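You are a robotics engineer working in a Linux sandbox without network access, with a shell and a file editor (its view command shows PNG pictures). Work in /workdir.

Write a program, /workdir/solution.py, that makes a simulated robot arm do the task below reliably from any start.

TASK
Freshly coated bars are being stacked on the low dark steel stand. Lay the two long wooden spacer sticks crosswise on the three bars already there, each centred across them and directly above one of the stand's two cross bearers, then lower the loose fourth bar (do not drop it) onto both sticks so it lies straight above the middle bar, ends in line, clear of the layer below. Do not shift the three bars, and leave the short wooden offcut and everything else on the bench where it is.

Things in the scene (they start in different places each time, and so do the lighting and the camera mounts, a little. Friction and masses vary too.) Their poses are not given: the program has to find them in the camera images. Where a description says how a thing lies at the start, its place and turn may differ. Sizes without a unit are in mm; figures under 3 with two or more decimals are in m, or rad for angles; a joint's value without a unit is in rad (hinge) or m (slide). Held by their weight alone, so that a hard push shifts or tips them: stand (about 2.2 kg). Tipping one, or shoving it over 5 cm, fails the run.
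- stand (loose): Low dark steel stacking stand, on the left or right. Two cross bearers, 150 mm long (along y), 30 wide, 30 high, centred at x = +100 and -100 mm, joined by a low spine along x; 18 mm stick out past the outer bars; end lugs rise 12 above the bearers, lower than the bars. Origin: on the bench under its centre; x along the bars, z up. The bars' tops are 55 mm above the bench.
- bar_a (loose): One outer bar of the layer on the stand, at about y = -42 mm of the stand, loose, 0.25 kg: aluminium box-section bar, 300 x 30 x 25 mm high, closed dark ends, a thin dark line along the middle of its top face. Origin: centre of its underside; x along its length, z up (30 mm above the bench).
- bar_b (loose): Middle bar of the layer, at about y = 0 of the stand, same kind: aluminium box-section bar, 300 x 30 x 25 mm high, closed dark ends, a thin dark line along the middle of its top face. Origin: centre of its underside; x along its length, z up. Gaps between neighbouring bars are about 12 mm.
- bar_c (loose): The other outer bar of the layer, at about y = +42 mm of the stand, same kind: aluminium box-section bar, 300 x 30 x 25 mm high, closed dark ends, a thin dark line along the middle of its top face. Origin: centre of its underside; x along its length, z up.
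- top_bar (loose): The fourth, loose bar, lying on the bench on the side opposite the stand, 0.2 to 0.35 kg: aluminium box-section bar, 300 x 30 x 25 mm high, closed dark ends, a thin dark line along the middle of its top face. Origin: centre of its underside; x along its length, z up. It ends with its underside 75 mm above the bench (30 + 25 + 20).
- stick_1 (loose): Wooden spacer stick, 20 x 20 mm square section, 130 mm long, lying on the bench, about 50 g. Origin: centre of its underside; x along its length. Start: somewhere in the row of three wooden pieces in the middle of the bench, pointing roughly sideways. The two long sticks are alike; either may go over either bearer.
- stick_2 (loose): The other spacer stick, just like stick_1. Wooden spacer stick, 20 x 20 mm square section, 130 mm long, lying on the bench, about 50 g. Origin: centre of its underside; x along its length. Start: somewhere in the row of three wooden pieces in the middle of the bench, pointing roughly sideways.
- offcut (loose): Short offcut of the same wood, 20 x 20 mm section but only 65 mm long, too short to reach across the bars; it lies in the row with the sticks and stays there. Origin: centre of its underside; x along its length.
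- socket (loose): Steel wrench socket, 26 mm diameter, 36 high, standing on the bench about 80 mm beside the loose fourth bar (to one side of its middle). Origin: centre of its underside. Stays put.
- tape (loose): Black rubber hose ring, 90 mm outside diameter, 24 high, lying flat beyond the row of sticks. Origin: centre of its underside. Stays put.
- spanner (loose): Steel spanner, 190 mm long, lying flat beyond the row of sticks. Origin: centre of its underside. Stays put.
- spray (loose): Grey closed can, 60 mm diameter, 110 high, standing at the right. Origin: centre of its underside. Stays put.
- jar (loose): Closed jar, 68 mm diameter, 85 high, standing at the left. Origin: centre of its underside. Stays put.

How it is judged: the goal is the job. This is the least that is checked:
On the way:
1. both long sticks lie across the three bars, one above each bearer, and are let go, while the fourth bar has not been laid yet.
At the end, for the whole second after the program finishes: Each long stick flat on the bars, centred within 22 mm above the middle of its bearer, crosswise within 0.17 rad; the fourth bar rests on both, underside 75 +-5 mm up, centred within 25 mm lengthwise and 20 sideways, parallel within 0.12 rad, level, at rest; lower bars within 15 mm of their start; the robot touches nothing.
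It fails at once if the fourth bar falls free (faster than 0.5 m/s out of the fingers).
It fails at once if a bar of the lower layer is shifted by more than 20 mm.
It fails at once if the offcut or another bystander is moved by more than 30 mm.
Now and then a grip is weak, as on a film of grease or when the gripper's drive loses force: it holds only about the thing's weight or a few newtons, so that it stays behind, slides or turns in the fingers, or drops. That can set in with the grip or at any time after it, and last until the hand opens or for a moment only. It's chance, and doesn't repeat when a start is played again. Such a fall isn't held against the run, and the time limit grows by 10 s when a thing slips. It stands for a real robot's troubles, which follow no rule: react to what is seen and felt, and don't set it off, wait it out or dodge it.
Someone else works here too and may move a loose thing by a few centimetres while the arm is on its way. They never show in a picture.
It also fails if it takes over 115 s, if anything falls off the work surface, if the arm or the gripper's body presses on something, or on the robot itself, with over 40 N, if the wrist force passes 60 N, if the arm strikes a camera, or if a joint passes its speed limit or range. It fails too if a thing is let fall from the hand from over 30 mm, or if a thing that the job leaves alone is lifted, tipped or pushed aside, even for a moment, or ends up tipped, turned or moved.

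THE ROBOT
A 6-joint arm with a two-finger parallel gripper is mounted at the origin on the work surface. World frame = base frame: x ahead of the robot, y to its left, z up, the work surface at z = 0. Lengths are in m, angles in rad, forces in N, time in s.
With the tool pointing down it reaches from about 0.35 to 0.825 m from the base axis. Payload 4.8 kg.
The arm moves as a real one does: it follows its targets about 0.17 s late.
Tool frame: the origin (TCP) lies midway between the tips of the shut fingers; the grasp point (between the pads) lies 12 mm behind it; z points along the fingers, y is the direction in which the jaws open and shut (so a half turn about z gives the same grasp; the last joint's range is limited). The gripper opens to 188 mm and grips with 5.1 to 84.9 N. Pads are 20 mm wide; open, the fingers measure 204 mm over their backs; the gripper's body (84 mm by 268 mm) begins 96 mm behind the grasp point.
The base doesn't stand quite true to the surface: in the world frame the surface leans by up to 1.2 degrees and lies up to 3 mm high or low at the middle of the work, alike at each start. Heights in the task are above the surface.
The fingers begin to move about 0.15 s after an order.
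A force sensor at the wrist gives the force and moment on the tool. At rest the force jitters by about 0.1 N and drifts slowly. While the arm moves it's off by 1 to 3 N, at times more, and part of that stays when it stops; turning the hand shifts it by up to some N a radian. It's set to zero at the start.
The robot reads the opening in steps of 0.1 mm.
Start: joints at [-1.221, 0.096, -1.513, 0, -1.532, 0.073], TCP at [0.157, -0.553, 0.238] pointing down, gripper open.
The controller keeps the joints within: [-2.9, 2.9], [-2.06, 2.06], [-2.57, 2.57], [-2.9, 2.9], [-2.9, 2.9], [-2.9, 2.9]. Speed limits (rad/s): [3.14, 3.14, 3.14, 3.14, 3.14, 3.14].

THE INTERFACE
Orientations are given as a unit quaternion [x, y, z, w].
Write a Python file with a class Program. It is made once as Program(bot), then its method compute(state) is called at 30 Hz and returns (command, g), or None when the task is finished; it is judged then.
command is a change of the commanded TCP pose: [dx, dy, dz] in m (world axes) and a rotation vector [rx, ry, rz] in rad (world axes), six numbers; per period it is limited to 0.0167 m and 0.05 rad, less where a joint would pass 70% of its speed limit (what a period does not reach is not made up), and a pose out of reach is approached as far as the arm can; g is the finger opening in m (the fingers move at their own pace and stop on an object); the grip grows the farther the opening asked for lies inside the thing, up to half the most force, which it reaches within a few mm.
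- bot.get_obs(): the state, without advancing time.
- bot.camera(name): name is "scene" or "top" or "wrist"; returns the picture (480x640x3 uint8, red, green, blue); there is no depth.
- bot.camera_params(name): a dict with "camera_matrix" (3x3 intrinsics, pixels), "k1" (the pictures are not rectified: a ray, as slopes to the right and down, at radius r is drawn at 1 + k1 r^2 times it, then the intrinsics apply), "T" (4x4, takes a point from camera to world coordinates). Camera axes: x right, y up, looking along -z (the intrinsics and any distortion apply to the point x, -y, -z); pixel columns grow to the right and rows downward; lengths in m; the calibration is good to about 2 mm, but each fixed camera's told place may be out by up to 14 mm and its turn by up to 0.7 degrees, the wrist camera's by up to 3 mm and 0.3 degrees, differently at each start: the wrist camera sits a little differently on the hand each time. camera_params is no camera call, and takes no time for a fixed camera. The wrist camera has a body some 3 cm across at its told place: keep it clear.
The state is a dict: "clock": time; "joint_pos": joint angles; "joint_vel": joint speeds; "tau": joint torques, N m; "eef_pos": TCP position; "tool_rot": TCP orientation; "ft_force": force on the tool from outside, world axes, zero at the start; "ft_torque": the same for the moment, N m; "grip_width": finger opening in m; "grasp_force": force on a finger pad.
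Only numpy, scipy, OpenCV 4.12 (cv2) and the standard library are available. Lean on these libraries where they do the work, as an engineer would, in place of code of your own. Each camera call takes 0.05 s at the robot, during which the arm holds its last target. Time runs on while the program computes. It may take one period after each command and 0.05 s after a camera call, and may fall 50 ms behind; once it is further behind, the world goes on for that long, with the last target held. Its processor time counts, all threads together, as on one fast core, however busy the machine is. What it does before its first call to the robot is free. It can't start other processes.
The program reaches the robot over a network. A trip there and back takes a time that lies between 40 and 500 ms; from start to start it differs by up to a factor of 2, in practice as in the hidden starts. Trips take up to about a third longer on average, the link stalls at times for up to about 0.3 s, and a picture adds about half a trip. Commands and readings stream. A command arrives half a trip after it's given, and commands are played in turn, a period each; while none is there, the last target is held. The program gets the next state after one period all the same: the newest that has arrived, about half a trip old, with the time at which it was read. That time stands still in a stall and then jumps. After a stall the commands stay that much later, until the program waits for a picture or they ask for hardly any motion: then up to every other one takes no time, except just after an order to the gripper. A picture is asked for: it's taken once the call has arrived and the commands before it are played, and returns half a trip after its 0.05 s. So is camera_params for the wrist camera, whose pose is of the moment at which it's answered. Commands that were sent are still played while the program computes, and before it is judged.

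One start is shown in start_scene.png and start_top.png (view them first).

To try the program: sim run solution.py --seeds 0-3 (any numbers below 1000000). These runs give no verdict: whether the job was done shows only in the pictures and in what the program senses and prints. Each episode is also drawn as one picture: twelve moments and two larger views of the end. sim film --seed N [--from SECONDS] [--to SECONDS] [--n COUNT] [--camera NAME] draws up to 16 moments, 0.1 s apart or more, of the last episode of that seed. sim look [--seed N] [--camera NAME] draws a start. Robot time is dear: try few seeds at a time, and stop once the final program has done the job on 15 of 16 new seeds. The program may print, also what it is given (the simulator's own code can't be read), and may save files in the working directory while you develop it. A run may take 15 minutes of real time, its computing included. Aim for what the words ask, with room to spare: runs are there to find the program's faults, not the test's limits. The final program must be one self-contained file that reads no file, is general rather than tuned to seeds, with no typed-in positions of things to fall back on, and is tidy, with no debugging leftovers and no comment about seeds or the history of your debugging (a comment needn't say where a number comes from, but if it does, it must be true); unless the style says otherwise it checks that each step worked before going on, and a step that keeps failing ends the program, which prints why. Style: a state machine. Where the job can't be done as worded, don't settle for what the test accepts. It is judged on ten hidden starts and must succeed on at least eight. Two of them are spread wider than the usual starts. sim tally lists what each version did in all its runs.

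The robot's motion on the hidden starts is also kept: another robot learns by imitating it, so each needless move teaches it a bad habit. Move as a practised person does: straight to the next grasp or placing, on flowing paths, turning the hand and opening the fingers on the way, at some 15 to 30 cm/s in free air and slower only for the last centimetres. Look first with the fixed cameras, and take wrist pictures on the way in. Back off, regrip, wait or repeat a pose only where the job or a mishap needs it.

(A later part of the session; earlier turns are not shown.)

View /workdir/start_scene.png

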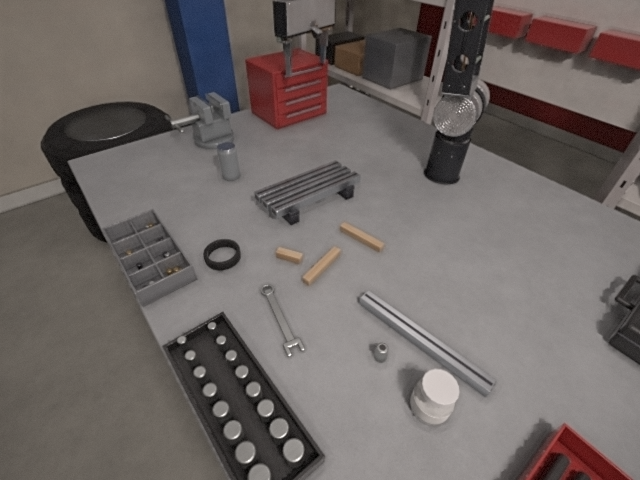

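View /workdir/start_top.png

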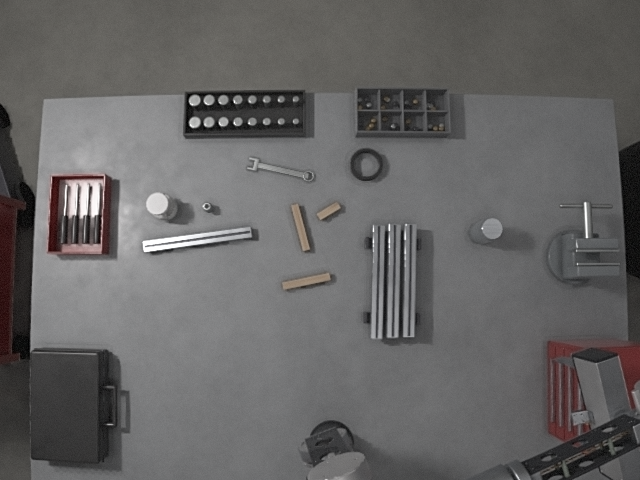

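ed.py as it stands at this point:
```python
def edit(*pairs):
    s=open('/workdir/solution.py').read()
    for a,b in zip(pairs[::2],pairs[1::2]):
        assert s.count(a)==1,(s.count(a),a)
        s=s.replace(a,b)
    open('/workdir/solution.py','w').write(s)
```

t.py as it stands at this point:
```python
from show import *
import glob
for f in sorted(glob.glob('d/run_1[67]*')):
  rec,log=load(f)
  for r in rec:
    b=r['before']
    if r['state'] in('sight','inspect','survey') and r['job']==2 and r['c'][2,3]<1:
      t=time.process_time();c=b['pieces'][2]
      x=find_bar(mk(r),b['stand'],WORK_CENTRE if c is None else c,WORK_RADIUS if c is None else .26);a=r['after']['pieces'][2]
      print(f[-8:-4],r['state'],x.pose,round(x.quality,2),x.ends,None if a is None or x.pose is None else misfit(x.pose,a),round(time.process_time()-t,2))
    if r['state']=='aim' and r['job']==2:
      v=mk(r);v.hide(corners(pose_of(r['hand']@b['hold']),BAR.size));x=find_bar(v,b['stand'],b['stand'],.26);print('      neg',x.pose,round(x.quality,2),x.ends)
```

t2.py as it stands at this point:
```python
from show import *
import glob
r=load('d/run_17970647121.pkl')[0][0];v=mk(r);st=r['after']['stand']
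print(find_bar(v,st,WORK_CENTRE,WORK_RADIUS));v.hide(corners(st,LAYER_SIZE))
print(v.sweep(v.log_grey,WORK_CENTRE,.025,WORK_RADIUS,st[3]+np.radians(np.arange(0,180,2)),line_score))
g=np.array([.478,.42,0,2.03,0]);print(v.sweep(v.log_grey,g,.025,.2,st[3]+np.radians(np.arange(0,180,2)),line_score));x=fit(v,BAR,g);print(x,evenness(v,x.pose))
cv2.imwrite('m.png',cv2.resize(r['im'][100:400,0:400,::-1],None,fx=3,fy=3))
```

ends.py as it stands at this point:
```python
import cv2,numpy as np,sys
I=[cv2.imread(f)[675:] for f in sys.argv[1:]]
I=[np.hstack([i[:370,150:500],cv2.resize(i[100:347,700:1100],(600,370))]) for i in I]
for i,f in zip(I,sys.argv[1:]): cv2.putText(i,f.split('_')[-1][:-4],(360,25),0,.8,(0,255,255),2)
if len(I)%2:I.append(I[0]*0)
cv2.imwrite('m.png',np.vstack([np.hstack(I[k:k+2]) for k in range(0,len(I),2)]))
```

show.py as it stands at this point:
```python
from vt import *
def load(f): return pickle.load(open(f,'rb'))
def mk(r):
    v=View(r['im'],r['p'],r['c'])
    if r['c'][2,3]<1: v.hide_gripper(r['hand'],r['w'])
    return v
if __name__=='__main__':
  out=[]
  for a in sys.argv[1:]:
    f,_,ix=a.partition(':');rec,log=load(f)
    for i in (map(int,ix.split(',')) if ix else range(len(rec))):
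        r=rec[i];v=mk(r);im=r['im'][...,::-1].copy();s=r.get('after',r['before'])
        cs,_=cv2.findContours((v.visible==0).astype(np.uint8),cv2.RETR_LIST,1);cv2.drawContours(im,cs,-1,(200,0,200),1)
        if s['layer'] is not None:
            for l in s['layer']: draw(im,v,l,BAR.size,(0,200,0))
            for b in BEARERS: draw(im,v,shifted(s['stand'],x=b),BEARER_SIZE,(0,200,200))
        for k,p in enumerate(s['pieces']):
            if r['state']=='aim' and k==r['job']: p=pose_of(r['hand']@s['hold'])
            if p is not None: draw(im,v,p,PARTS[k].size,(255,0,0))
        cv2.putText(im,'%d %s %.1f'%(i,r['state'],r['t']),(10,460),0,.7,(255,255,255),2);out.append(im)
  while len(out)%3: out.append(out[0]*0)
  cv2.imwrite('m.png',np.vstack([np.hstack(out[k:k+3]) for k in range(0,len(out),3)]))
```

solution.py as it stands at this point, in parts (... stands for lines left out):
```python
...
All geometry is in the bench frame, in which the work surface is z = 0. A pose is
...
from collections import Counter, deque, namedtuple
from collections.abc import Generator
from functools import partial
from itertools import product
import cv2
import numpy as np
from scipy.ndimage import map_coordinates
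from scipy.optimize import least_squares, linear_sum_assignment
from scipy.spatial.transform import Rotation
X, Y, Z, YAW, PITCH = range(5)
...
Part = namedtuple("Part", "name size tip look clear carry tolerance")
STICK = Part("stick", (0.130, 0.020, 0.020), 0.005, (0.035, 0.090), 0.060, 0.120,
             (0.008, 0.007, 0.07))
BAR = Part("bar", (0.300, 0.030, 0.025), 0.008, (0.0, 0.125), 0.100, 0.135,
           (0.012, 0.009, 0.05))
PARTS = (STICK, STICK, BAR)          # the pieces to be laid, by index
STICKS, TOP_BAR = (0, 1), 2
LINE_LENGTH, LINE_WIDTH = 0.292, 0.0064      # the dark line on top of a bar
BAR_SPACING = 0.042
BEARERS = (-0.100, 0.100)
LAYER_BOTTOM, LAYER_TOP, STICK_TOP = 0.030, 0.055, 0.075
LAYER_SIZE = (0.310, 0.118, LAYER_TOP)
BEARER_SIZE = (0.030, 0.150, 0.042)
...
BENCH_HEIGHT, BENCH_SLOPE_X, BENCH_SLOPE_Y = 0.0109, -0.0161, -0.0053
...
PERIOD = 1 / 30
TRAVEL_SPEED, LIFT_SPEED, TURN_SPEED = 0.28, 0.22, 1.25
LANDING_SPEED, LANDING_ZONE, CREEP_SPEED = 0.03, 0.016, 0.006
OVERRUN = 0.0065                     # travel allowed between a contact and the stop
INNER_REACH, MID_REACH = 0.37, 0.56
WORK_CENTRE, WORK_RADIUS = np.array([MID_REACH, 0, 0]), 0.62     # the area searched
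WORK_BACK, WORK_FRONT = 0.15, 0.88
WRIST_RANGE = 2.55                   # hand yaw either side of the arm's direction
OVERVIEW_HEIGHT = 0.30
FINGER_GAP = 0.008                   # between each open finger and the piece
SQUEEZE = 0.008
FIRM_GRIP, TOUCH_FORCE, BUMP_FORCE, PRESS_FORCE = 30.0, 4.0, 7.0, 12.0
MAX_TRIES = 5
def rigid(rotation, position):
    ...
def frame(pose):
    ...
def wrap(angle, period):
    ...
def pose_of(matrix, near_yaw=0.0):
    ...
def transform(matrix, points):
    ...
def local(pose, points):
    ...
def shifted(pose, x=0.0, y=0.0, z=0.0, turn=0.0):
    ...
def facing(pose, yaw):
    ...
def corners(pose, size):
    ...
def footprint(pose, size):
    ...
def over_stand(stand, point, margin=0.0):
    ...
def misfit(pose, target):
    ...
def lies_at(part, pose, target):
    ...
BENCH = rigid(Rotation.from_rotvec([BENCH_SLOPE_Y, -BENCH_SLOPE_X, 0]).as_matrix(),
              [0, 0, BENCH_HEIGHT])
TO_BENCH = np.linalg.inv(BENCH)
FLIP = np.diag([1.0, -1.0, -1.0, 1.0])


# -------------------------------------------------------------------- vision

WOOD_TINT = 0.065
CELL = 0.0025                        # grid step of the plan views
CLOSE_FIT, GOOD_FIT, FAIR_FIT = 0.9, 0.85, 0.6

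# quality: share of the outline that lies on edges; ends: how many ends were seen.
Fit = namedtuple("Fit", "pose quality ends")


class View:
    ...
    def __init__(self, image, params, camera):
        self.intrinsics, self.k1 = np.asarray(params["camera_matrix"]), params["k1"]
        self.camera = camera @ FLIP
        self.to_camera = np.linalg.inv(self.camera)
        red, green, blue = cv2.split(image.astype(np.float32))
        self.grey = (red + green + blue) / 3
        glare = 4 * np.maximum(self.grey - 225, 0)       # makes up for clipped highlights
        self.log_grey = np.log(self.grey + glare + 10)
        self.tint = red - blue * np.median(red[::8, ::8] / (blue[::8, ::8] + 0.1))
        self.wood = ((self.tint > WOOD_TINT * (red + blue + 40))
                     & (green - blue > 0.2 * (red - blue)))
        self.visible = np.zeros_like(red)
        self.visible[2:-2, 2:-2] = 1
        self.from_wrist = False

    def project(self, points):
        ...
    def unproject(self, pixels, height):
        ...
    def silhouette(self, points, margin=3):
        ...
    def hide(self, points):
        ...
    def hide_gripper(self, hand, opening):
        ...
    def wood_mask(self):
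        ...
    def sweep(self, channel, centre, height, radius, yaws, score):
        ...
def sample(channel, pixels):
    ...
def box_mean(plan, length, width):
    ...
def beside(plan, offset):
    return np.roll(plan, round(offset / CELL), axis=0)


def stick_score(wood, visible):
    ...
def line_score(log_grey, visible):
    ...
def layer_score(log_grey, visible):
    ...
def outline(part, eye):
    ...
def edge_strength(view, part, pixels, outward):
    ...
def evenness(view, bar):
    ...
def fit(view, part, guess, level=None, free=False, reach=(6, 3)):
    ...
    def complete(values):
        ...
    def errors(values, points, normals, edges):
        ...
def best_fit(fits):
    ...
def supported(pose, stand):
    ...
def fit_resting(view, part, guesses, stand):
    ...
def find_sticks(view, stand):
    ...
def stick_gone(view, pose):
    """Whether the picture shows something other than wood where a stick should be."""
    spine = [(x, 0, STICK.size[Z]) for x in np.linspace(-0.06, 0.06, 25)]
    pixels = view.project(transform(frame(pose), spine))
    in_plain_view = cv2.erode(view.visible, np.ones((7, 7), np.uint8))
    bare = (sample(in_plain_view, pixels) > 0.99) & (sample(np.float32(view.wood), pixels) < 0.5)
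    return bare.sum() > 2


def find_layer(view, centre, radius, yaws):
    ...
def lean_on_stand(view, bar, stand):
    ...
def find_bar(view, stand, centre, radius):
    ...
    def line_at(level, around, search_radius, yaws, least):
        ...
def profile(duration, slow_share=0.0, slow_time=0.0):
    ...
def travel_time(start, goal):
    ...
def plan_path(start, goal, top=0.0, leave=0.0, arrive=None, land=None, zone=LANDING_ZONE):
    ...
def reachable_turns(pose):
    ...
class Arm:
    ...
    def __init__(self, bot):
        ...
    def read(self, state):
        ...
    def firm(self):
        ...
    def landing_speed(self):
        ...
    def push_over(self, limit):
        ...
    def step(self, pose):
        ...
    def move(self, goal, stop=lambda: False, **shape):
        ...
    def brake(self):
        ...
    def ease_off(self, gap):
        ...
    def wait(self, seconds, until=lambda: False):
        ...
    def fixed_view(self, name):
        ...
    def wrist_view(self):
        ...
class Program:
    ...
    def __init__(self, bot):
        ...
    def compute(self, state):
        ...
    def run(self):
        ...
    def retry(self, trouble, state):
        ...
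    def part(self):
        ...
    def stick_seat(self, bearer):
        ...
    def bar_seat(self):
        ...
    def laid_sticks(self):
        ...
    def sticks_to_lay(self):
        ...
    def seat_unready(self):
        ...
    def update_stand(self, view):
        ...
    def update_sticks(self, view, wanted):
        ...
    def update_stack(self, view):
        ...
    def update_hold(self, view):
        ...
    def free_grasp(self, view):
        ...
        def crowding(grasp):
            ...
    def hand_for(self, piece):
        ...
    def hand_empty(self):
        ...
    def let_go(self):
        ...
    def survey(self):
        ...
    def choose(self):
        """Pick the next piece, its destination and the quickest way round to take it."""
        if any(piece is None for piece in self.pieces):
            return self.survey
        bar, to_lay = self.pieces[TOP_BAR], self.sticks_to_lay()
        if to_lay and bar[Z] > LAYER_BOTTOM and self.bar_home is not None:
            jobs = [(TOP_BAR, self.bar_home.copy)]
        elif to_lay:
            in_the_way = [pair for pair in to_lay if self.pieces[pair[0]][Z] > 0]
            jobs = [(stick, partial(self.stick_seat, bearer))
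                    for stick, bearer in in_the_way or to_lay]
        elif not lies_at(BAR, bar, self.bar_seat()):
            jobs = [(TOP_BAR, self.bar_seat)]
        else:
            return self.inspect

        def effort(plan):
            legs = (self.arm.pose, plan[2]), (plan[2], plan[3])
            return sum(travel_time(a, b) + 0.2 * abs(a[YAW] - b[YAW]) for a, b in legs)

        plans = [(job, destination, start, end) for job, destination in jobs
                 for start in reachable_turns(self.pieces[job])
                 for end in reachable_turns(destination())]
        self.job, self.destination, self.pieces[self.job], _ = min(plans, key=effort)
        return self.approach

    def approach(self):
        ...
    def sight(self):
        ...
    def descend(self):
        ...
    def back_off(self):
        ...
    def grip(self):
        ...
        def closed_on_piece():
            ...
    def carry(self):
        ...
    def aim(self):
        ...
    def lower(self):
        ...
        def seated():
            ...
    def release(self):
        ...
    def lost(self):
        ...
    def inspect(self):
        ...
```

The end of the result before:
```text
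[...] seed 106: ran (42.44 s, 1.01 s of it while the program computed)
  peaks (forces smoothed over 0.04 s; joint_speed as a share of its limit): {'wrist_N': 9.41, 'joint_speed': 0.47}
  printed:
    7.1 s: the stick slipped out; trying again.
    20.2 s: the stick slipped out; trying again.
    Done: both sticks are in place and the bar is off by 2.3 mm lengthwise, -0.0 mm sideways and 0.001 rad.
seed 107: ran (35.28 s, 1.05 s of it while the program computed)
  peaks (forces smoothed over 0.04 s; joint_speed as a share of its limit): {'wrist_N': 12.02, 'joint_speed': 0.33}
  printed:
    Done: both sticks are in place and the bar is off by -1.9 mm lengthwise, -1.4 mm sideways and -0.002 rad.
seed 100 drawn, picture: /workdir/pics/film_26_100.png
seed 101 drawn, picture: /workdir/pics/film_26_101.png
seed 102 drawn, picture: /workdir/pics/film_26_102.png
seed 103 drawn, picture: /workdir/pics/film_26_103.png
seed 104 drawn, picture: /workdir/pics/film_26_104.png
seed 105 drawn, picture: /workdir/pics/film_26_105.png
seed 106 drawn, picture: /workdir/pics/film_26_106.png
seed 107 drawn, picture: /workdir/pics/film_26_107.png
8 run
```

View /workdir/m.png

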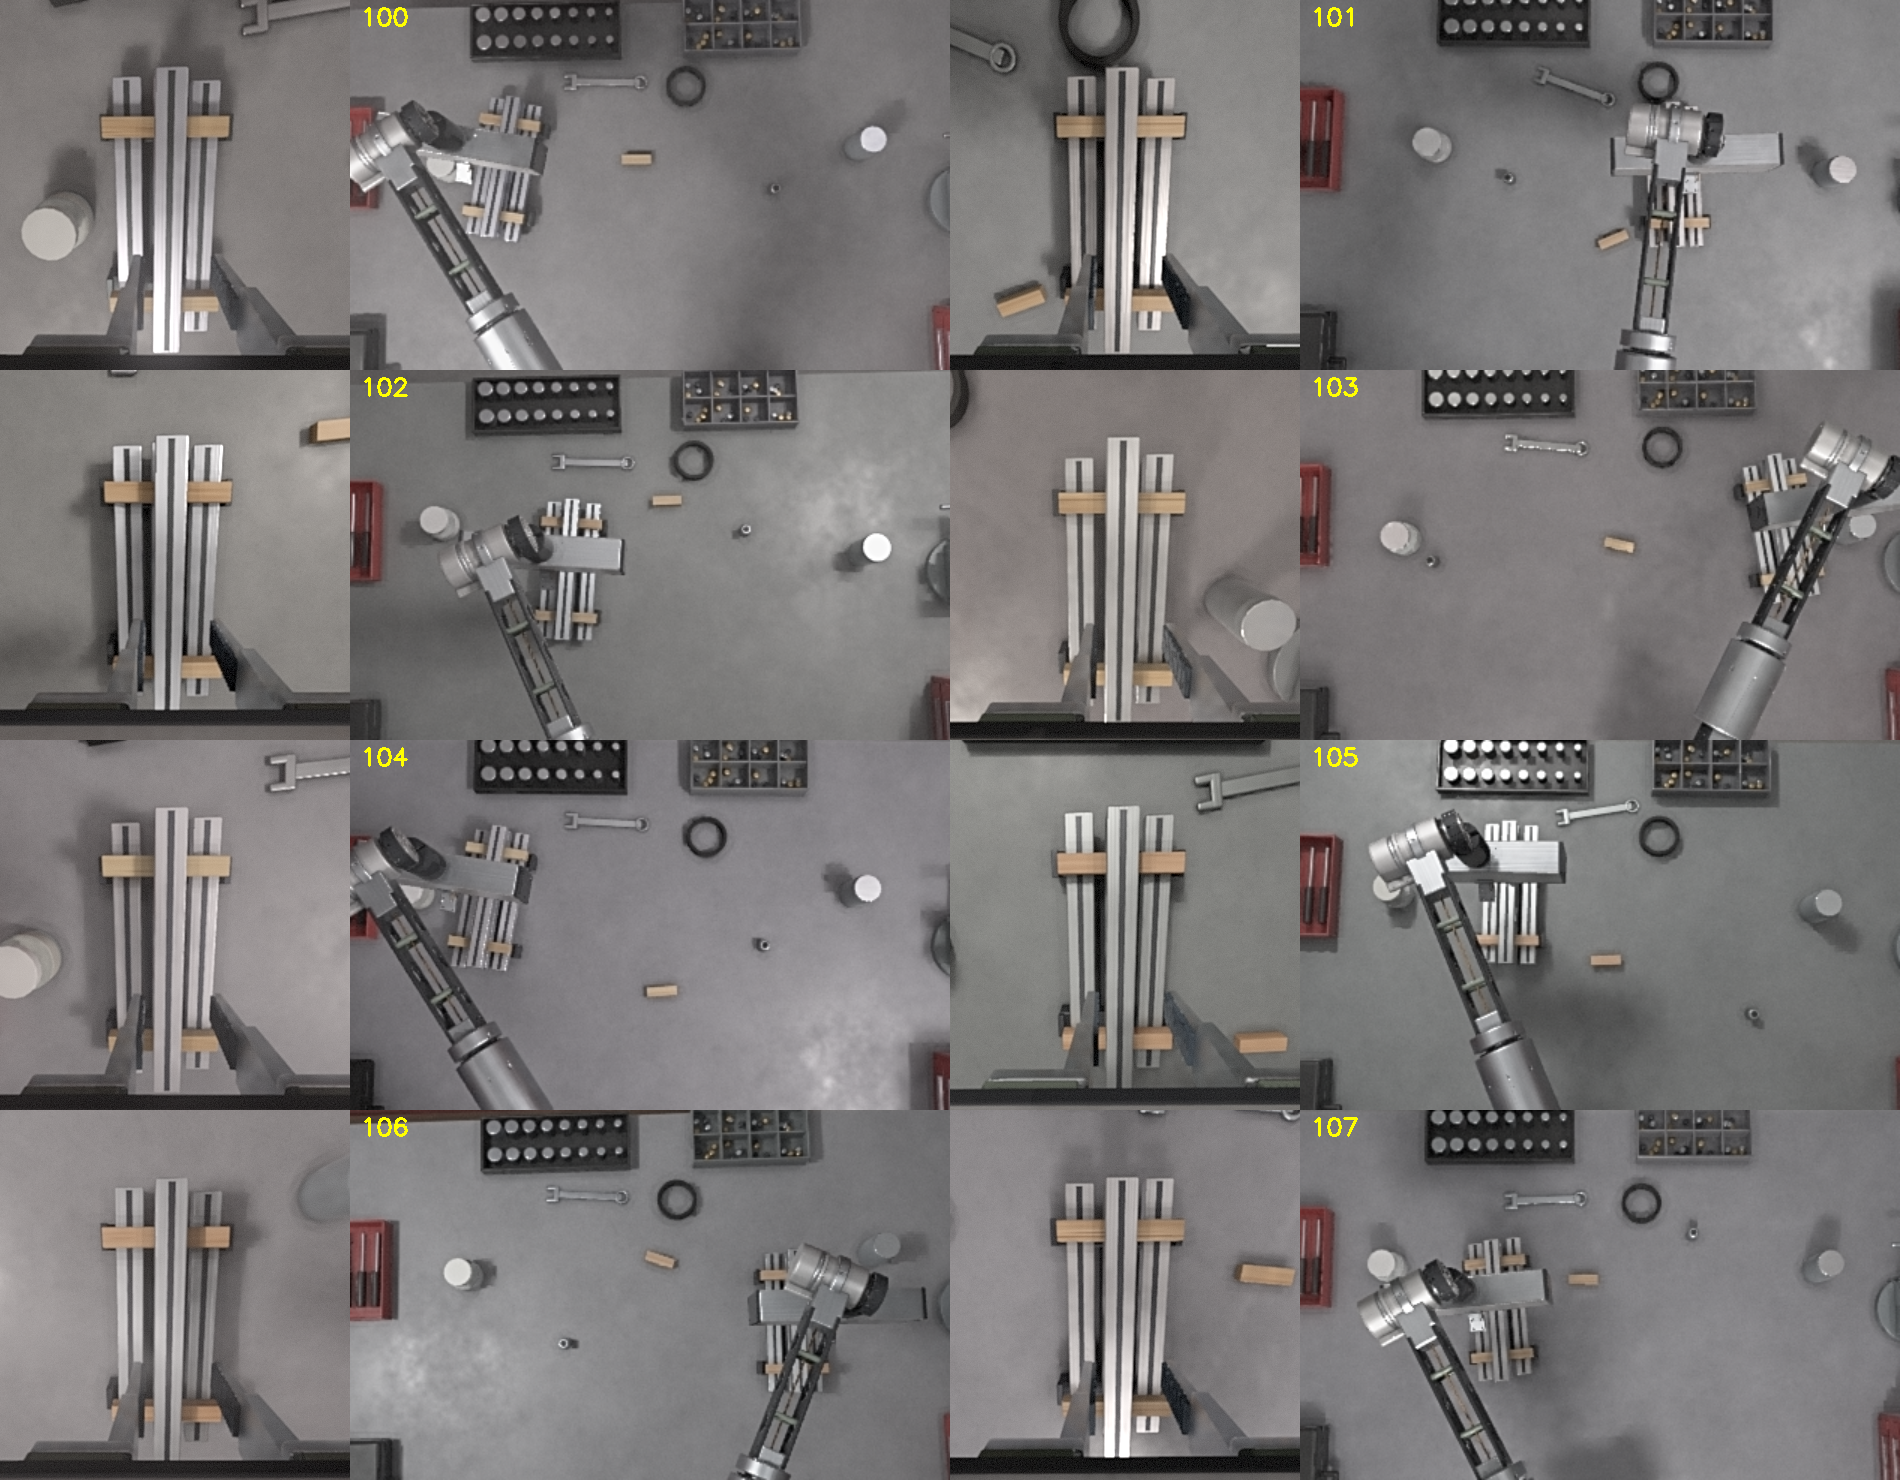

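```bash
cd /workdir; python3 - <<'E'
from ed import edit
edit('''    return np.roll(plan, round(offset / CELL), axis=0)
''','''    """The plan view moved sideways, with zeros where nothing moves in."""
    rows = round(offset / CELL)
    padded = cv2.copyMakeBorder(plan, abs(rows), abs(rows), 0, 0, cv2.BORDER_CONSTANT)
    return padded[abs(rows) - rows:][:len(plan)]
''')
E
for s in $(seq 100 107); do f=$(sim look --seed $s --camera top | cut -d' ' -f2); mv $f looks/top_$((s-52)).png; done
python3 vt.py 0 56 | sed 's/array(\[0., 0.\])/S/g' | cut -c1-54 | paste - - -; python3 t.py | grep -v neg | awk '{print $1,$2,$0}' | grep -c "0.9[0-9] [12]"; python3 t2.py | head -1; python3 -m pyflakes solution.py 2>&1 | head; awk 'length>100' solution.py; sed -n 1,62p solution.py
```

```text
0 [0.98 0.98 0.98] [S, S] 0.99 2 [ 0.6104 -0.2398  0. 	1 [0.9  0.88 0.87] [S, S] 0.89 2 [0.533  0.3766 0.    	2 [0.93 0.94 0.95] [S, S] 0.87 2 [ 0.4672 -0.3047  0. 
3 [0.95 0.97 0.98] [S, S] 0.9 2 [0.5956 0.2811 0.     	4 [0.89 0.92 0.89] [S, S] 0.91 2 [ 0.599  -0.3585  0. 	5 [0.94 0.93 0.92] [S, S] 0.96 2 [0.5061 0.2778 0.    
6 [0.97 0.94 0.94] [S, S] 0.95 2 [ 0.5584 -0.2618  0. 	7 [0.98 0.97 0.97] [S, S] 0.95 2 [0.5869 0.283  0.    	8 [0.97 0.97 0.98] [S, S] 0.94 2 [ 0.5912 -0.2133  0. 
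9 [0.93 0.88 0.9 ] [S, S] 0.89 2 [0.5211 0.2688 0.    	10 [0.94 0.9  0.94] [S, S] 0.84 1 [ 0.5693 -0.3322  0.	11 [0.89 0.87 0.88] [S, S] 0.89 1 [ 0.4118 -0.1735  0.
12 [0.93 0.95 0.89] [S, S] 0.97 2 [0.4895 0.4289 0.   	13 [0.95 0.88 0.87] [S, S] 0.87 1 [0.5386 0.3744 0.   	14 [0.96 0.91 0.95] [S, S] 0.94 2 [0.4595 0.2288 0.   
15 [0.88 0.89 0.87] [S, S] 0.88 2 [ 0.4955 -0.321   0.	16 [0.96 0.95 0.94] [S, S] 0.86 1 [0.4647 0.3108 0.   	17 [0.98 0.98 0.98] [S, S] 0.95 2 [ 0.491  -0.202   0.
18 [0.9  0.91 0.93] [S, S] 0.89 2 [0.6066 0.2872 0.   	19 [0.87 0.91 0.92] [S, S] 0.9 2 [0.5016 0.4046 0.    	20 [0.87 0.92 0.88] [S, S] 0.92 2 [0.4816 0.3785 0.   
21 [0.97 0.97 0.98] [S, S] 0.9 2 [ 0.4046 -0.282   0. 	22 [0.98 0.97 0.98] [S, S] 0.99 2 [0.4579 0.1746 0.   	23 [0.92 0.9  0.89] [S, S] 0.85 1 [ 0.4985 -0.2582  0.
24 [0.95 0.95 0.95] [S, S] 0.89 2 [0.4398 0.3339 0.   	25 [0.88 0.87 0.86] [S, S] 0.86 1 [ 0.5776 -0.3188  0.	26 [0.83 0.87 0.87] [S, S] 0.85 1 [ 0.5632 -0.3167  0.
27 [0.87 0.92 0.91] [S, S] 0.91 2 [0.601  0.243  0.   	28 [0.86 0.87 0.89] [S, S] 0.87 1 [ 0.4059 -0.2253  0.	29 [0.97 0.94 0.95] [S, S] 0.99 2 [ 0.4132 -0.1901  0.
30 [0.99 0.96 0.87] [S, S] 0.97 2 [ 0.5517 -0.2751  0.	31 [0.88 0.88 0.89] [S, S] 0.92 2 [0.6102 0.236  0.   	32 [0.98 0.98 0.98] [S, S] 0.98 2 [0.6072 0.391  0.   
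33 [0.97 0.98 0.94] [S, S] 0.99 2 [0.5607 0.274  0.   	34 [0.91 0.87 0.87] [S, S] 0.83 1 [ 0.5362 -0.3168  0.	35 [0.99 0.98 0.98] [S, S] 0.98 2 [0.4122 0.1677 0.   
36 [0.98 0.97 0.97] [S, S] 0.92 2 [ 0.4551 -0.2098  0.	37 [0.97 0.96 0.96] [S, S] 0.98 2 [0.5655 0.2326 0.   	38 [0.96 0.96 0.93] [S, S] 0.92 2 [ 0.4776 -0.3545  0.
39 [0.84 0.89 0.84] [S, S] 0.87 1 [0.4696 0.2222 0.   	40 [0.91 0.91 0.94] [S, S] 0.93 2 [0.5701 0.2084 0.   	41 [0.98 0.98 0.98] [S, S] 0.99 2 [ 0.5015 -0.2861  0.
42 [0.99 0.98 0.98] [S, S] 0.95 2 [ 0.4692 -0.278   0.	43 [0.97 0.98 0.97] [S, S] 0.98 2 [ 0.6369 -0.1992  0.	44 [0.93 0.93 0.94] [S, S] 0.94 2 [ 0.4763 -0.2878  0.
45 [0.98 0.98 0.97] [S, S] 0.99 2 [ 0.4492 -0.3096  0.	46 [0.93 0.91 0.94] [S, S] 0.95 2 [ 0.6753 -0.302   0.	47 [0.97 0.98 0.96] [S, S] 0.99 2 [ 0.5618 -0.2638  0.
48 [0.94 0.96 0.95] [S, S] 0.95 2 [ 0.6411 -0.2222  0.	49 [0.99 0.98 0.97] [S, S] 1.0 2 [0.6226 0.2865 0.    	50 [0.87 0.89 0.88] [S, S] 0.85 1 [ 0.5602 -0.2706  0.
51 [0.98 0.96 0.98] [S, S] 0.97 2 [0.4842 0.3387 0.   	52 [0.97 0.99 0.98] [S, S] 0.97 2 [ 0.4417 -0.2726  0.	53 [0.98 0.98 0.99] [S, S] 0.99 2 [ 0.4391 -0.2787  0.
54 [0.93 0.91 0.9 ] [S, S] 0.88 1 [0.5327 0.2716 0.   	55 [0.92 0.86 0.89] [S, S] 0.87 1 [ 0.6105 -0.202   0.	
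24
Fit(pose=array([0.4787, 0.4399, 0.    , 2.0267, 0.    ]), quality=np.float64(0.9851712693370456), ends=np.int64(2))
"""Stack a bar on two spacer sticks laid across the bars on the stand.

The job is a state machine (class Program). Each piece goes through

    choose -> approach -> sight -> descend -> grip -> carry -> aim -> lower -> release

with `survey` before the first piece and `inspect` after the last. `choose` works
only from where the pieces were last seen, so every mishap simply leads back to it.

All geometry is in the bench frame, in which the work surface is z = 0. A pose is
[x, y, z, yaw, pitch]: of the centre of a thing's underside, or of the hand's TCP.
"""
from collections import Counter, deque, namedtuple
from collections.abc import Generator
from functools import partial
from itertools import product

import cv2
import numpy as np
from scipy.ndimage import map_coordinates
from scipy.optimize import least_squares, linear_sum_assignment
from scipy.spatial.transform import Rotation

X, Y, Z, YAW, PITCH = range(5)

# ---------------------------------------------------------------- the things

# tip: fingertip height above the underside when gripped.
# look: where the hand takes its picture, back from and above the piece.
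# clear, carry: underside heights at which a carry starts sideways and travels.
# tolerance: lengthwise, sideways and yaw error up to which a piece is well laid.
Part = namedtuple("Part", "name size tip look clear carry tolerance")
STICK = Part("stick", (0.130, 0.020, 0.020), 0.005, (0.035, 0.090), 0.060, 0.120,
             (0.008, 0.007, 0.07))
BAR = Part("bar", (0.300, 0.030, 0.025), 0.008, (0.0, 0.125), 0.100, 0.135,
           (0.012, 0.009, 0.05))
PARTS = (STICK, STICK, BAR)          # the pieces to be laid, by index
STICKS, TOP_BAR = (0, 1), 2

LINE_LENGTH, LINE_WIDTH = 0.292, 0.0064      # the dark line on top of a bar
BAR_SPACING = 0.042
BEARERS = (-0.100, 0.100)
LAYER_BOTTOM, LAYER_TOP, STICK_TOP = 0.030, 0.055, 0.075
LAYER_SIZE = (0.310, 0.118, LAYER_TOP)
BEARER_SIZE = (0.030, 0.150, 0.042)

# The lean of the work surface in the world frame, measured with the fingertips.
BENCH_HEIGHT, BENCH_SLOPE_X, BENCH_SLOPE_Y = 0.0109, -0.0161, -0.0053

# ----------------------------------------------------------------- the robot

PERIOD = 1 / 30
TRAVEL_SPEED, LIFT_SPEED, TURN_SPEED = 0.28, 0.22, 1.25
LANDING_SPEED, LANDING_ZONE, CREEP_SPEED = 0.03, 0.016, 0.006
OVERRUN = 0.0065                     # travel allowed between a contact and the stop
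INNER_REACH, MID_REACH = 0.37, 0.56
WORK_CENTRE, WORK_RADIUS = np.array([MID_REACH, 0, 0]), 0.62     # the area searched
WORK_BACK, WORK_FRONT = 0.15, 0.88
WRIST_RANGE = 2.55                   # hand yaw either side of the arm's direction
OVERVIEW_HEIGHT = 0.30
FINGER_GAP = 0.008                   # between each open finger and the piece
SQUEEZE = 0.008
```

```bash
cd /workdir; sim run solution.py --seeds 200-207 | tee o1.txt | grep -v "drawn\|printed"; python3 ends.py $(grep -o 'pics/film.*png' o1.txt)
```

View /workdir/m.png

```text
seed 200: ran (38.18 s, 1.16 s of it while the program computed)
  peaks (forces smoothed over 0.04 s; joint_speed as a share of its limit): {'wrist_N': 11.36, 'joint_speed': 0.46}
    Done: both sticks are in place and the bar is off by -0.5 mm lengthwise, -0.8 mm sideways and -0.001 rad.
seed 201: ran (36.88 s, 1.11 s of it while the program computed)
  peaks (forces smoothed over 0.04 s; joint_speed as a share of its limit): {'wrist_N': 10.76, 'joint_speed': 0.58}
    Done: both sticks are in place and the bar is off by -0.4 mm lengthwise, -2.6 mm sideways and -0.004 rad.
seed 202: ran (37.1 s, 1.13 s of it while the program computed)
  peaks (forces smoothed over 0.04 s; joint_speed as a share of its limit): {'wrist_N': 12.09, 'joint_speed': 0.53}
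    Done: both sticks are in place and the bar is off by -0.8 mm lengthwise, -1.0 mm sideways and -0.001 rad.
seed 203: ran (33.62 s, 1.18 s of it while the program computed)
  peaks (forces smoothed over 0.04 s; joint_speed as a share of its limit): {'wrist_N': 10.02, 'joint_speed': 0.36}; upsets: ['stick_1 was moved 23 mm at 4.3 s']
    Done: both sticks are in place and the bar is off by -0.5 mm lengthwise, -2.2 mm sideways and -0.002 rad.
seed 204: ran (34.54 s, 1.18 s of it while the program computed)
  peaks (forces smoothed over 0.04 s; joint_speed as a share of its limit): {'wrist_N': 10.86, 'joint_speed': 0.29}
    Done: both sticks are in place and the bar is off by -0.7 mm lengthwise, -1.5 mm sideways and -0.002 rad.
seed 205: ran (37.0 s, 1.09 s of it while the program computed)
  peaks (forces smoothed over 0.04 s; joint_speed as a share of its limit): {'wrist_N': 10.96, 'joint_speed': 0.53}; upsets: ['stick_1 was moved 21 mm at 4.1 s']
    Done: both sticks are in place and the bar is off by -1.6 mm lengthwise, -0.7 mm sideways and -0.004 rad.
seed 206: ran (52.4 s, 1.24 s of it while the program computed)
  peaks (forces smoothed over 0.04 s; joint_speed as a share of its limit): {'wrist_N': 14.35, 'joint_speed': 0.33}; upsets: ['stick_1 was moved 22 mm at 5.0 s']
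    18.3 s: the stick slipped out; trying again.
    40.1 s: the stack is out of line; trying again.
    42.6 s: no free stick is to be seen; trying again.
    44.5 s: no free stick is to be seen; trying again.
    47.0 s: no free stick is to be seen; trying again.
    49.0 s: no free stick is to be seen; trying again.
    Giving up after 5 tries: no free stick is to be seen.
seed 207: ran (40.11 s, 0.86 s of it while the program computed)
  peaks (forces smoothed over 0.04 s; joint_speed as a share of its limit): {'wrist_N': 13.65, 'joint_speed': 0.53}; upsets: ['stick_1 was moved 16 mm at 4.0 s']
    8.3 s: the stick slipped out; trying again.
    Done: both sticks are in place and the bar is off by 0.8 mm lengthwise, -2.1 mm sideways and 0.003 rad.
8 run
```

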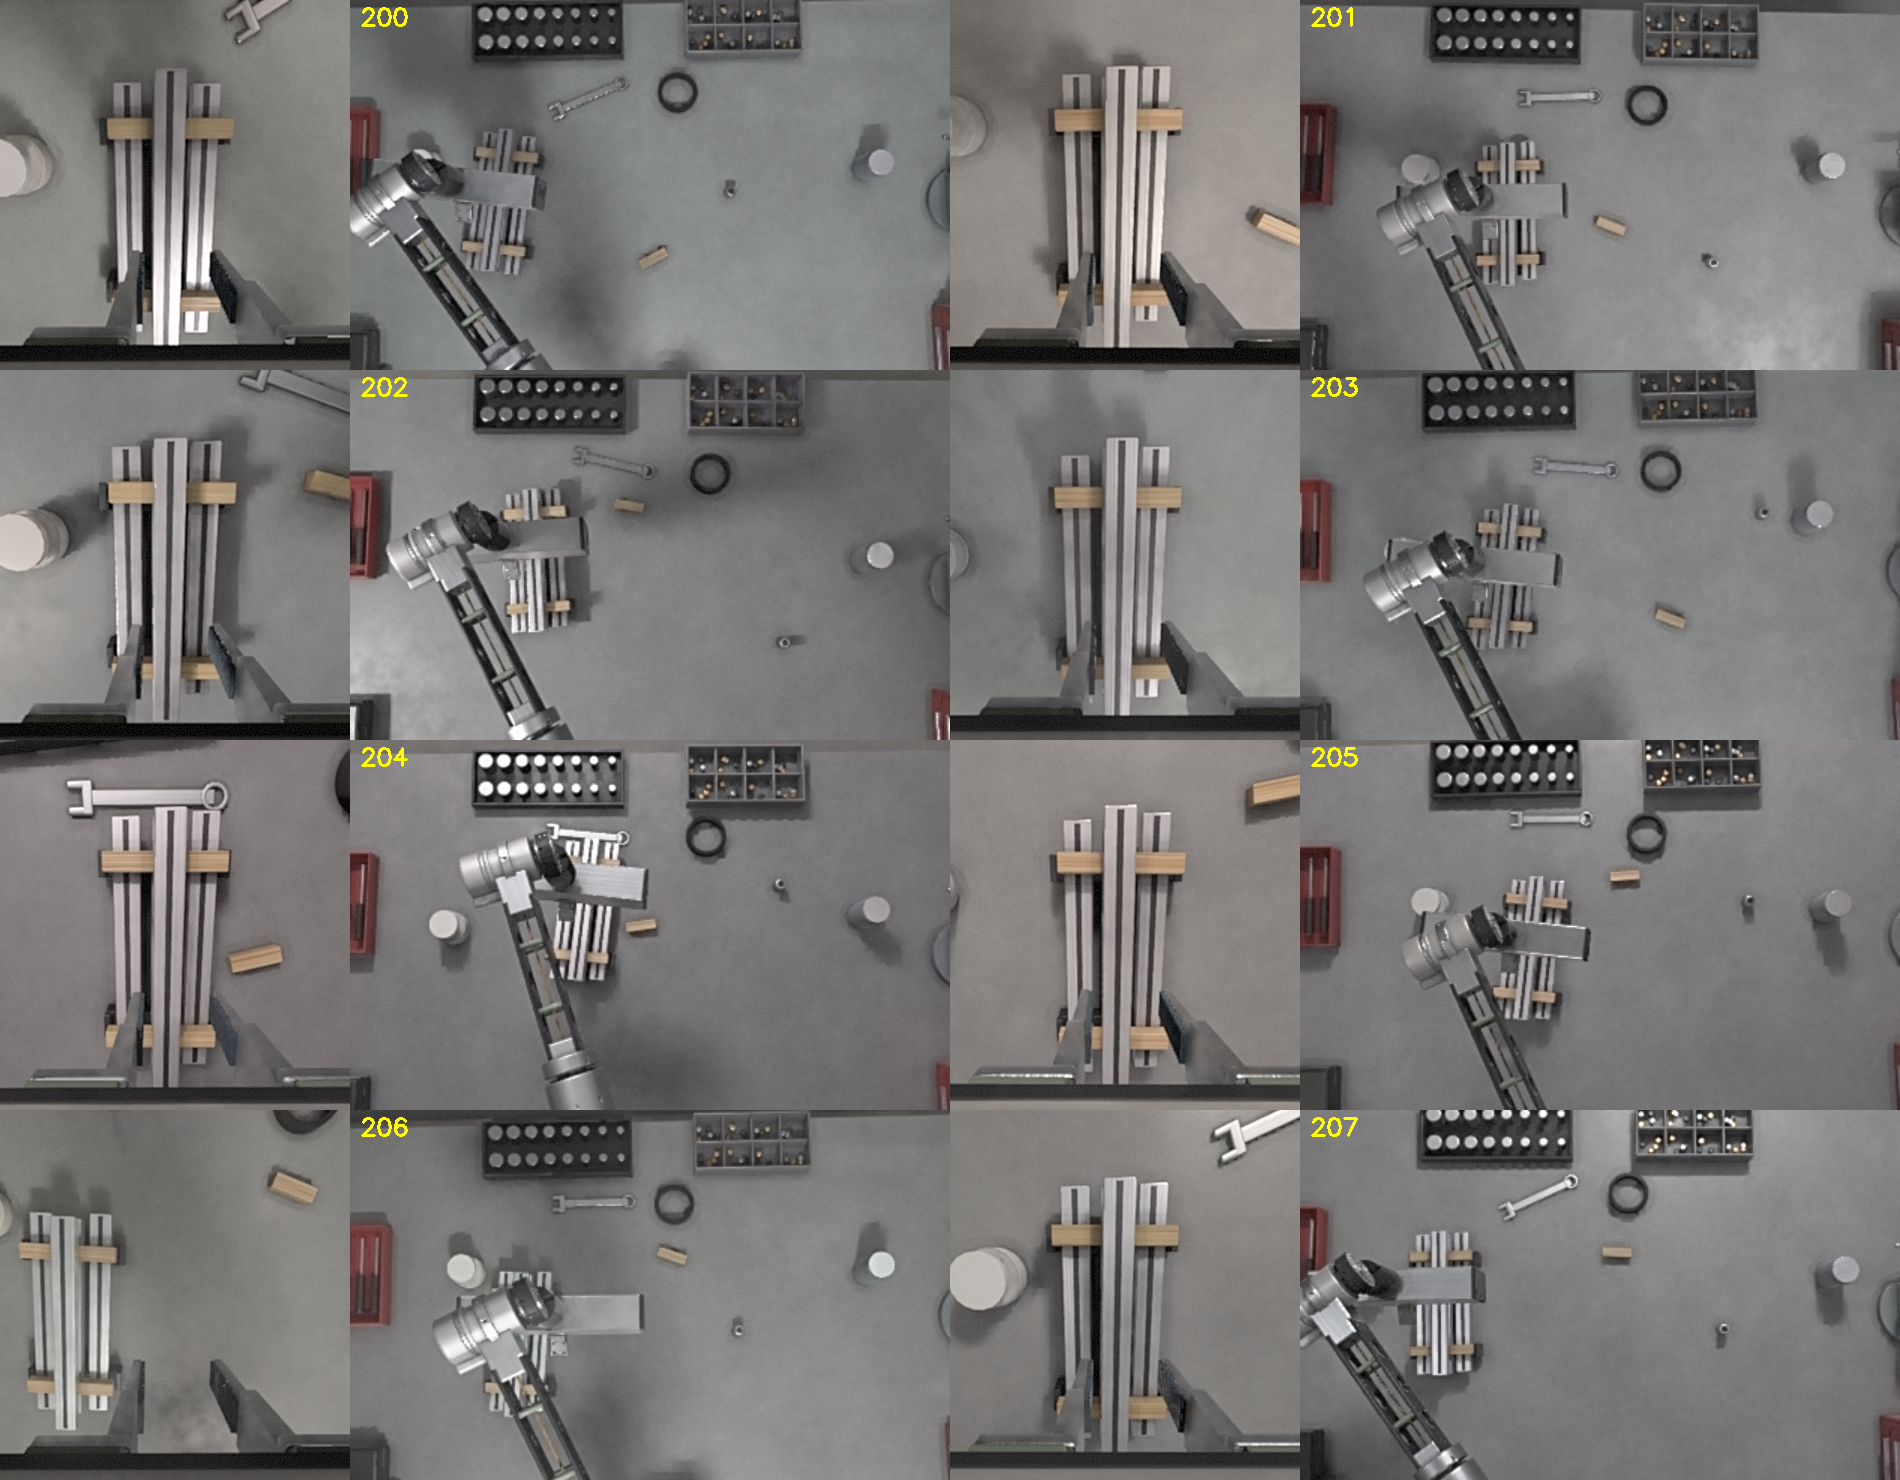

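```bash
cd /workdir; cat solution.py devtail.py > dev.py; sim run dev.py --seeds 206 | tee o.txt | tail -14; f=$(grep -o 'd/run.*pkl' o.txt)
cat > t3.py <<'E'
from show import *
import glob
for f in sorted(glob.glob('d/run_1[5-9]*')+glob.glob('d/run_2*')):
  rec,log=load(f)
  for r in rec:
    if r['state']!='inspect': continue
    a=r['after'];v=mk(r);v.hide(corners(a['pieces'][2],BAR.size));im=r['im'][...,::-1].copy();o=[]
    im=cv2.resize(im,None,fx=3,fy=3)
    for b in BEARERS:
      p=shifted(a['stand'],x=b,z=LAYER_TOP,turn=np.pi/2);px=v.project(transform(frame(p),[(x,0,.02) for x in np.linspace(-.06,.06,25)]))
      vis=sample(cv2.erode(v.visible,np.ones((7,7),np.uint8)),px)>.99;w=sample(np.float32(v.wood),px)>=.5
      o.append(''.join('.' if not s else 'w' if k else 'X' for s,k in zip(vis,w)))
      for q,c in zip(px,o[-1]): cv2.circle(im,tuple((q*3+1).astype(int)),2,{'.':(255,0,0),'w':(0,255,0),'X':(0,0,255)}[c],-1)
    print(f,o,misfit(a['stand'],r['before']['stand']))
cv2.imwrite('m.png',im[150:1200,750:1400])
E
python3 t3.py
```

View /workdir/m.png

```text
    15.1 sight 0 [ 0.5767  0.1446  0.     -1.6575 -0.    ] [-0.0187 -0.0056  0.0243]
    19.6 aim 0 [-0.0021 -0.0002 -0.0045 -0.0036  0.0013] [ 0.4646  0.3146  0.     -0.0563  0.    ] [array([-0.1   ,  0.    , -1.5708])]
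    21.6 lower 0 0.0551 0.021
    25.2 sight 2 [ 0.5582 -0.1438  0.     -1.4196 -0.    ] [0.0035 0.0027 0.0103]
    30.9 aim 2 [ 0.0007 -0.0005 -0.0079 -0.0012  0.0008] [ 0.4635  0.316   0.     -0.0564  0.    ] [array([ 0.1   ,  0.    , -1.5708]), array([-0.1   ,  0.    , -1.5708])]
    33.5 lower 2 0.0752 0.021
    35.8 s: the stack is out of line; trying again.
    38.3 s: no free stick is to be seen; trying again.
    40.2 s: no free stick is to be seen; trying again.
    42.8 s: no free stick is to be seen; trying again.
    44.7 s: no free stick is to be seen; trying again.
    Giving up after 5 tries: no free stick is to be seen.
seed 206 drawn, picture: /workdir/pics/film_35_206.png
1 run
d/run_15536691382.pkl ['..wwwww..................', 'wwwwwww.........wwwwwwwww'] [0.0026 0.0009 0.0025]
d/run_15537435837.pkl ['..wwwww..................', 'wwwwwww.........wwwwwwwww'] [0.0021 0.0006 0.0002]
d/run_16816773748.pkl ['..wwwwww.................', 'wwwwwwww.........wwwwwwww'] [-0.0025 -0.0009  0.0003]
d/run_16817408515.pkl ['..wwwwww.................', 'wwwwwwww.........wwwwwwww'] [-0.0002 -0.0011  0.0022]
d/run_16817442763.pkl ['..wwwww..................', 'wwwwwwww.........wwwwwwww'] [ 0.0016 -0.0005  0.0025]
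d/run_16817468842.pkl ['..wwwww..................', 'wwwwwwww.........wwwwwwww'] [-0.0029 -0.0001 -0.0007]
d/run_16973641799.pkl ['..wwwww..................', 'wwwwwwww.........wwwwwwww'] [0.0013 0.0004 0.0007]
d/run_17268247157.pkl ['..wwwww..................', 'wwwwwwww.........wwwwwwww'] [0.0006 0.0005 0.0005]
d/run_17268272681.pkl ['..wwwwww.................', 'wwwwwwwww.........wwwwwww'] [ 0.0014  0.0006 -0.002 ]
d/run_17970647121.pkl ['..wwwwww.................', 'wwwwwwwww.........wwwwwww'] [-0.0011 -0.0004 -0.0022]
d/run_18486366531.pkl ['...XXXXX.................', 'wwwwwwww.........wwwwwwww'] [0.0031 0.0008 0.0013]
```

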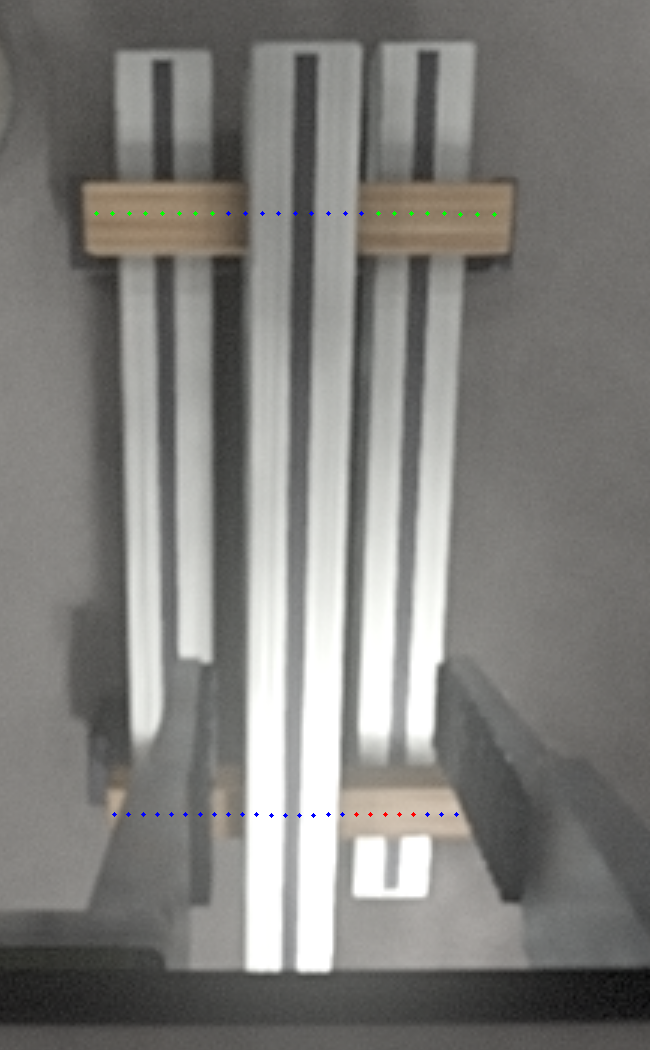

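```bash
cd /workdir; python3 - <<'E'
from ed import edit
edit("WOOD_TINT = 0.065\n","WOOD_TINT = 0.065                    # red over blue, as a share of the brightness\nPALE_WOOD_TINT = 16                  # in grey levels: enough however strong the glare\n",
"self.tint > WOOD_TINT * (red + blue + 40))","self.tint > np.minimum(WOOD_TINT * (red + blue + 40), PALE_WOOD_TINT))",
"    bare = (sample(in_plain_view, pixels) > 0.99) & (sample(np.float32(view.wood), pixels) < 0.5)\n    return bare.sum() > 2",
"    bare = sample(view.tint, pixels) < PALE_WOOD_TINT / 2\n    return np.sum(bare & (sample(in_plain_view, pixels) > 0.99)) > 2",
'''        if any(piece is None for piece in self.pieces):
            return self.survey
        bar, to_lay = self.pieces[TOP_BAR], self.sticks_to_lay()
        if to_lay and bar[Z] > LAYER_BOTTOM and self.bar_home is not None:
            jobs = [(TOP_BAR, self.bar_home.copy)]
''','''        bar, to_lay = self.pieces[TOP_BAR], self.sticks_to_lay()
        if to_lay and bar[Z] > LAYER_BOTTOM and self.bar_home is not None:
            jobs = [(TOP_BAR, self.bar_home.copy)]
        elif any(self.pieces[stick] is None for stick in STICKS):
            return self.survey
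''')
E
cat > t4.py <<'E'
from show import *
import glob
n=0;E=[]
for f in sorted(glob.glob('d/run_*')):
  rec,log=load(f)
  for r in rec:
    v=mk(r);a=r.get('after')
    if r['state']=='inspect': 
      p=shifted(a['stand'],x=-.1,z=LAYER_TOP,turn=np.pi/2);print(sample(v.tint,v.project(transform(frame(p),[(x,0,.02) for x in (-.045,-.035,-.025)]))).round(),end='')
    if r['state']=='sight' and r['job']<2 and a and a['pieces'][r['job']] is not None:
      K=find_sticks(v,r['before']['stand']);E.append([len(K),min([np.abs(misfit(k,a['pieces'][r['job']])[:2]).max() for k in K]+[9])])
    if r['c'][2,3]>1 and r['job'] is None: assert len(find_sticks(v,a['stand']))==2
print(len(E),np.max(E,0))
E
python3 t4.py; python3 t3.py | tail -1; python3 vt.py 0 56 | sed 's/array(\[0., 0.\])/S/g' | grep -c "\[S, S\] \(0.[89]\|1.0\)"; awk 'length>100' solution.py
```

```text
[48. 45. 41.][70. 53. 41.][63. 55. 41.][54. 44. 38.][50. 47. 41.][62. 59. 38.][60. 61. 59.][51. 48. 42.][64. 63. 60.][58. 58. 55.][24. 24. 22.]48 [2.     0.0004]
d/run_18486366531.pkl ['...wwwww.................', 'wwwwwwww.........wwwwwwww'] [0.0031 0.0008 0.0013]
56
```

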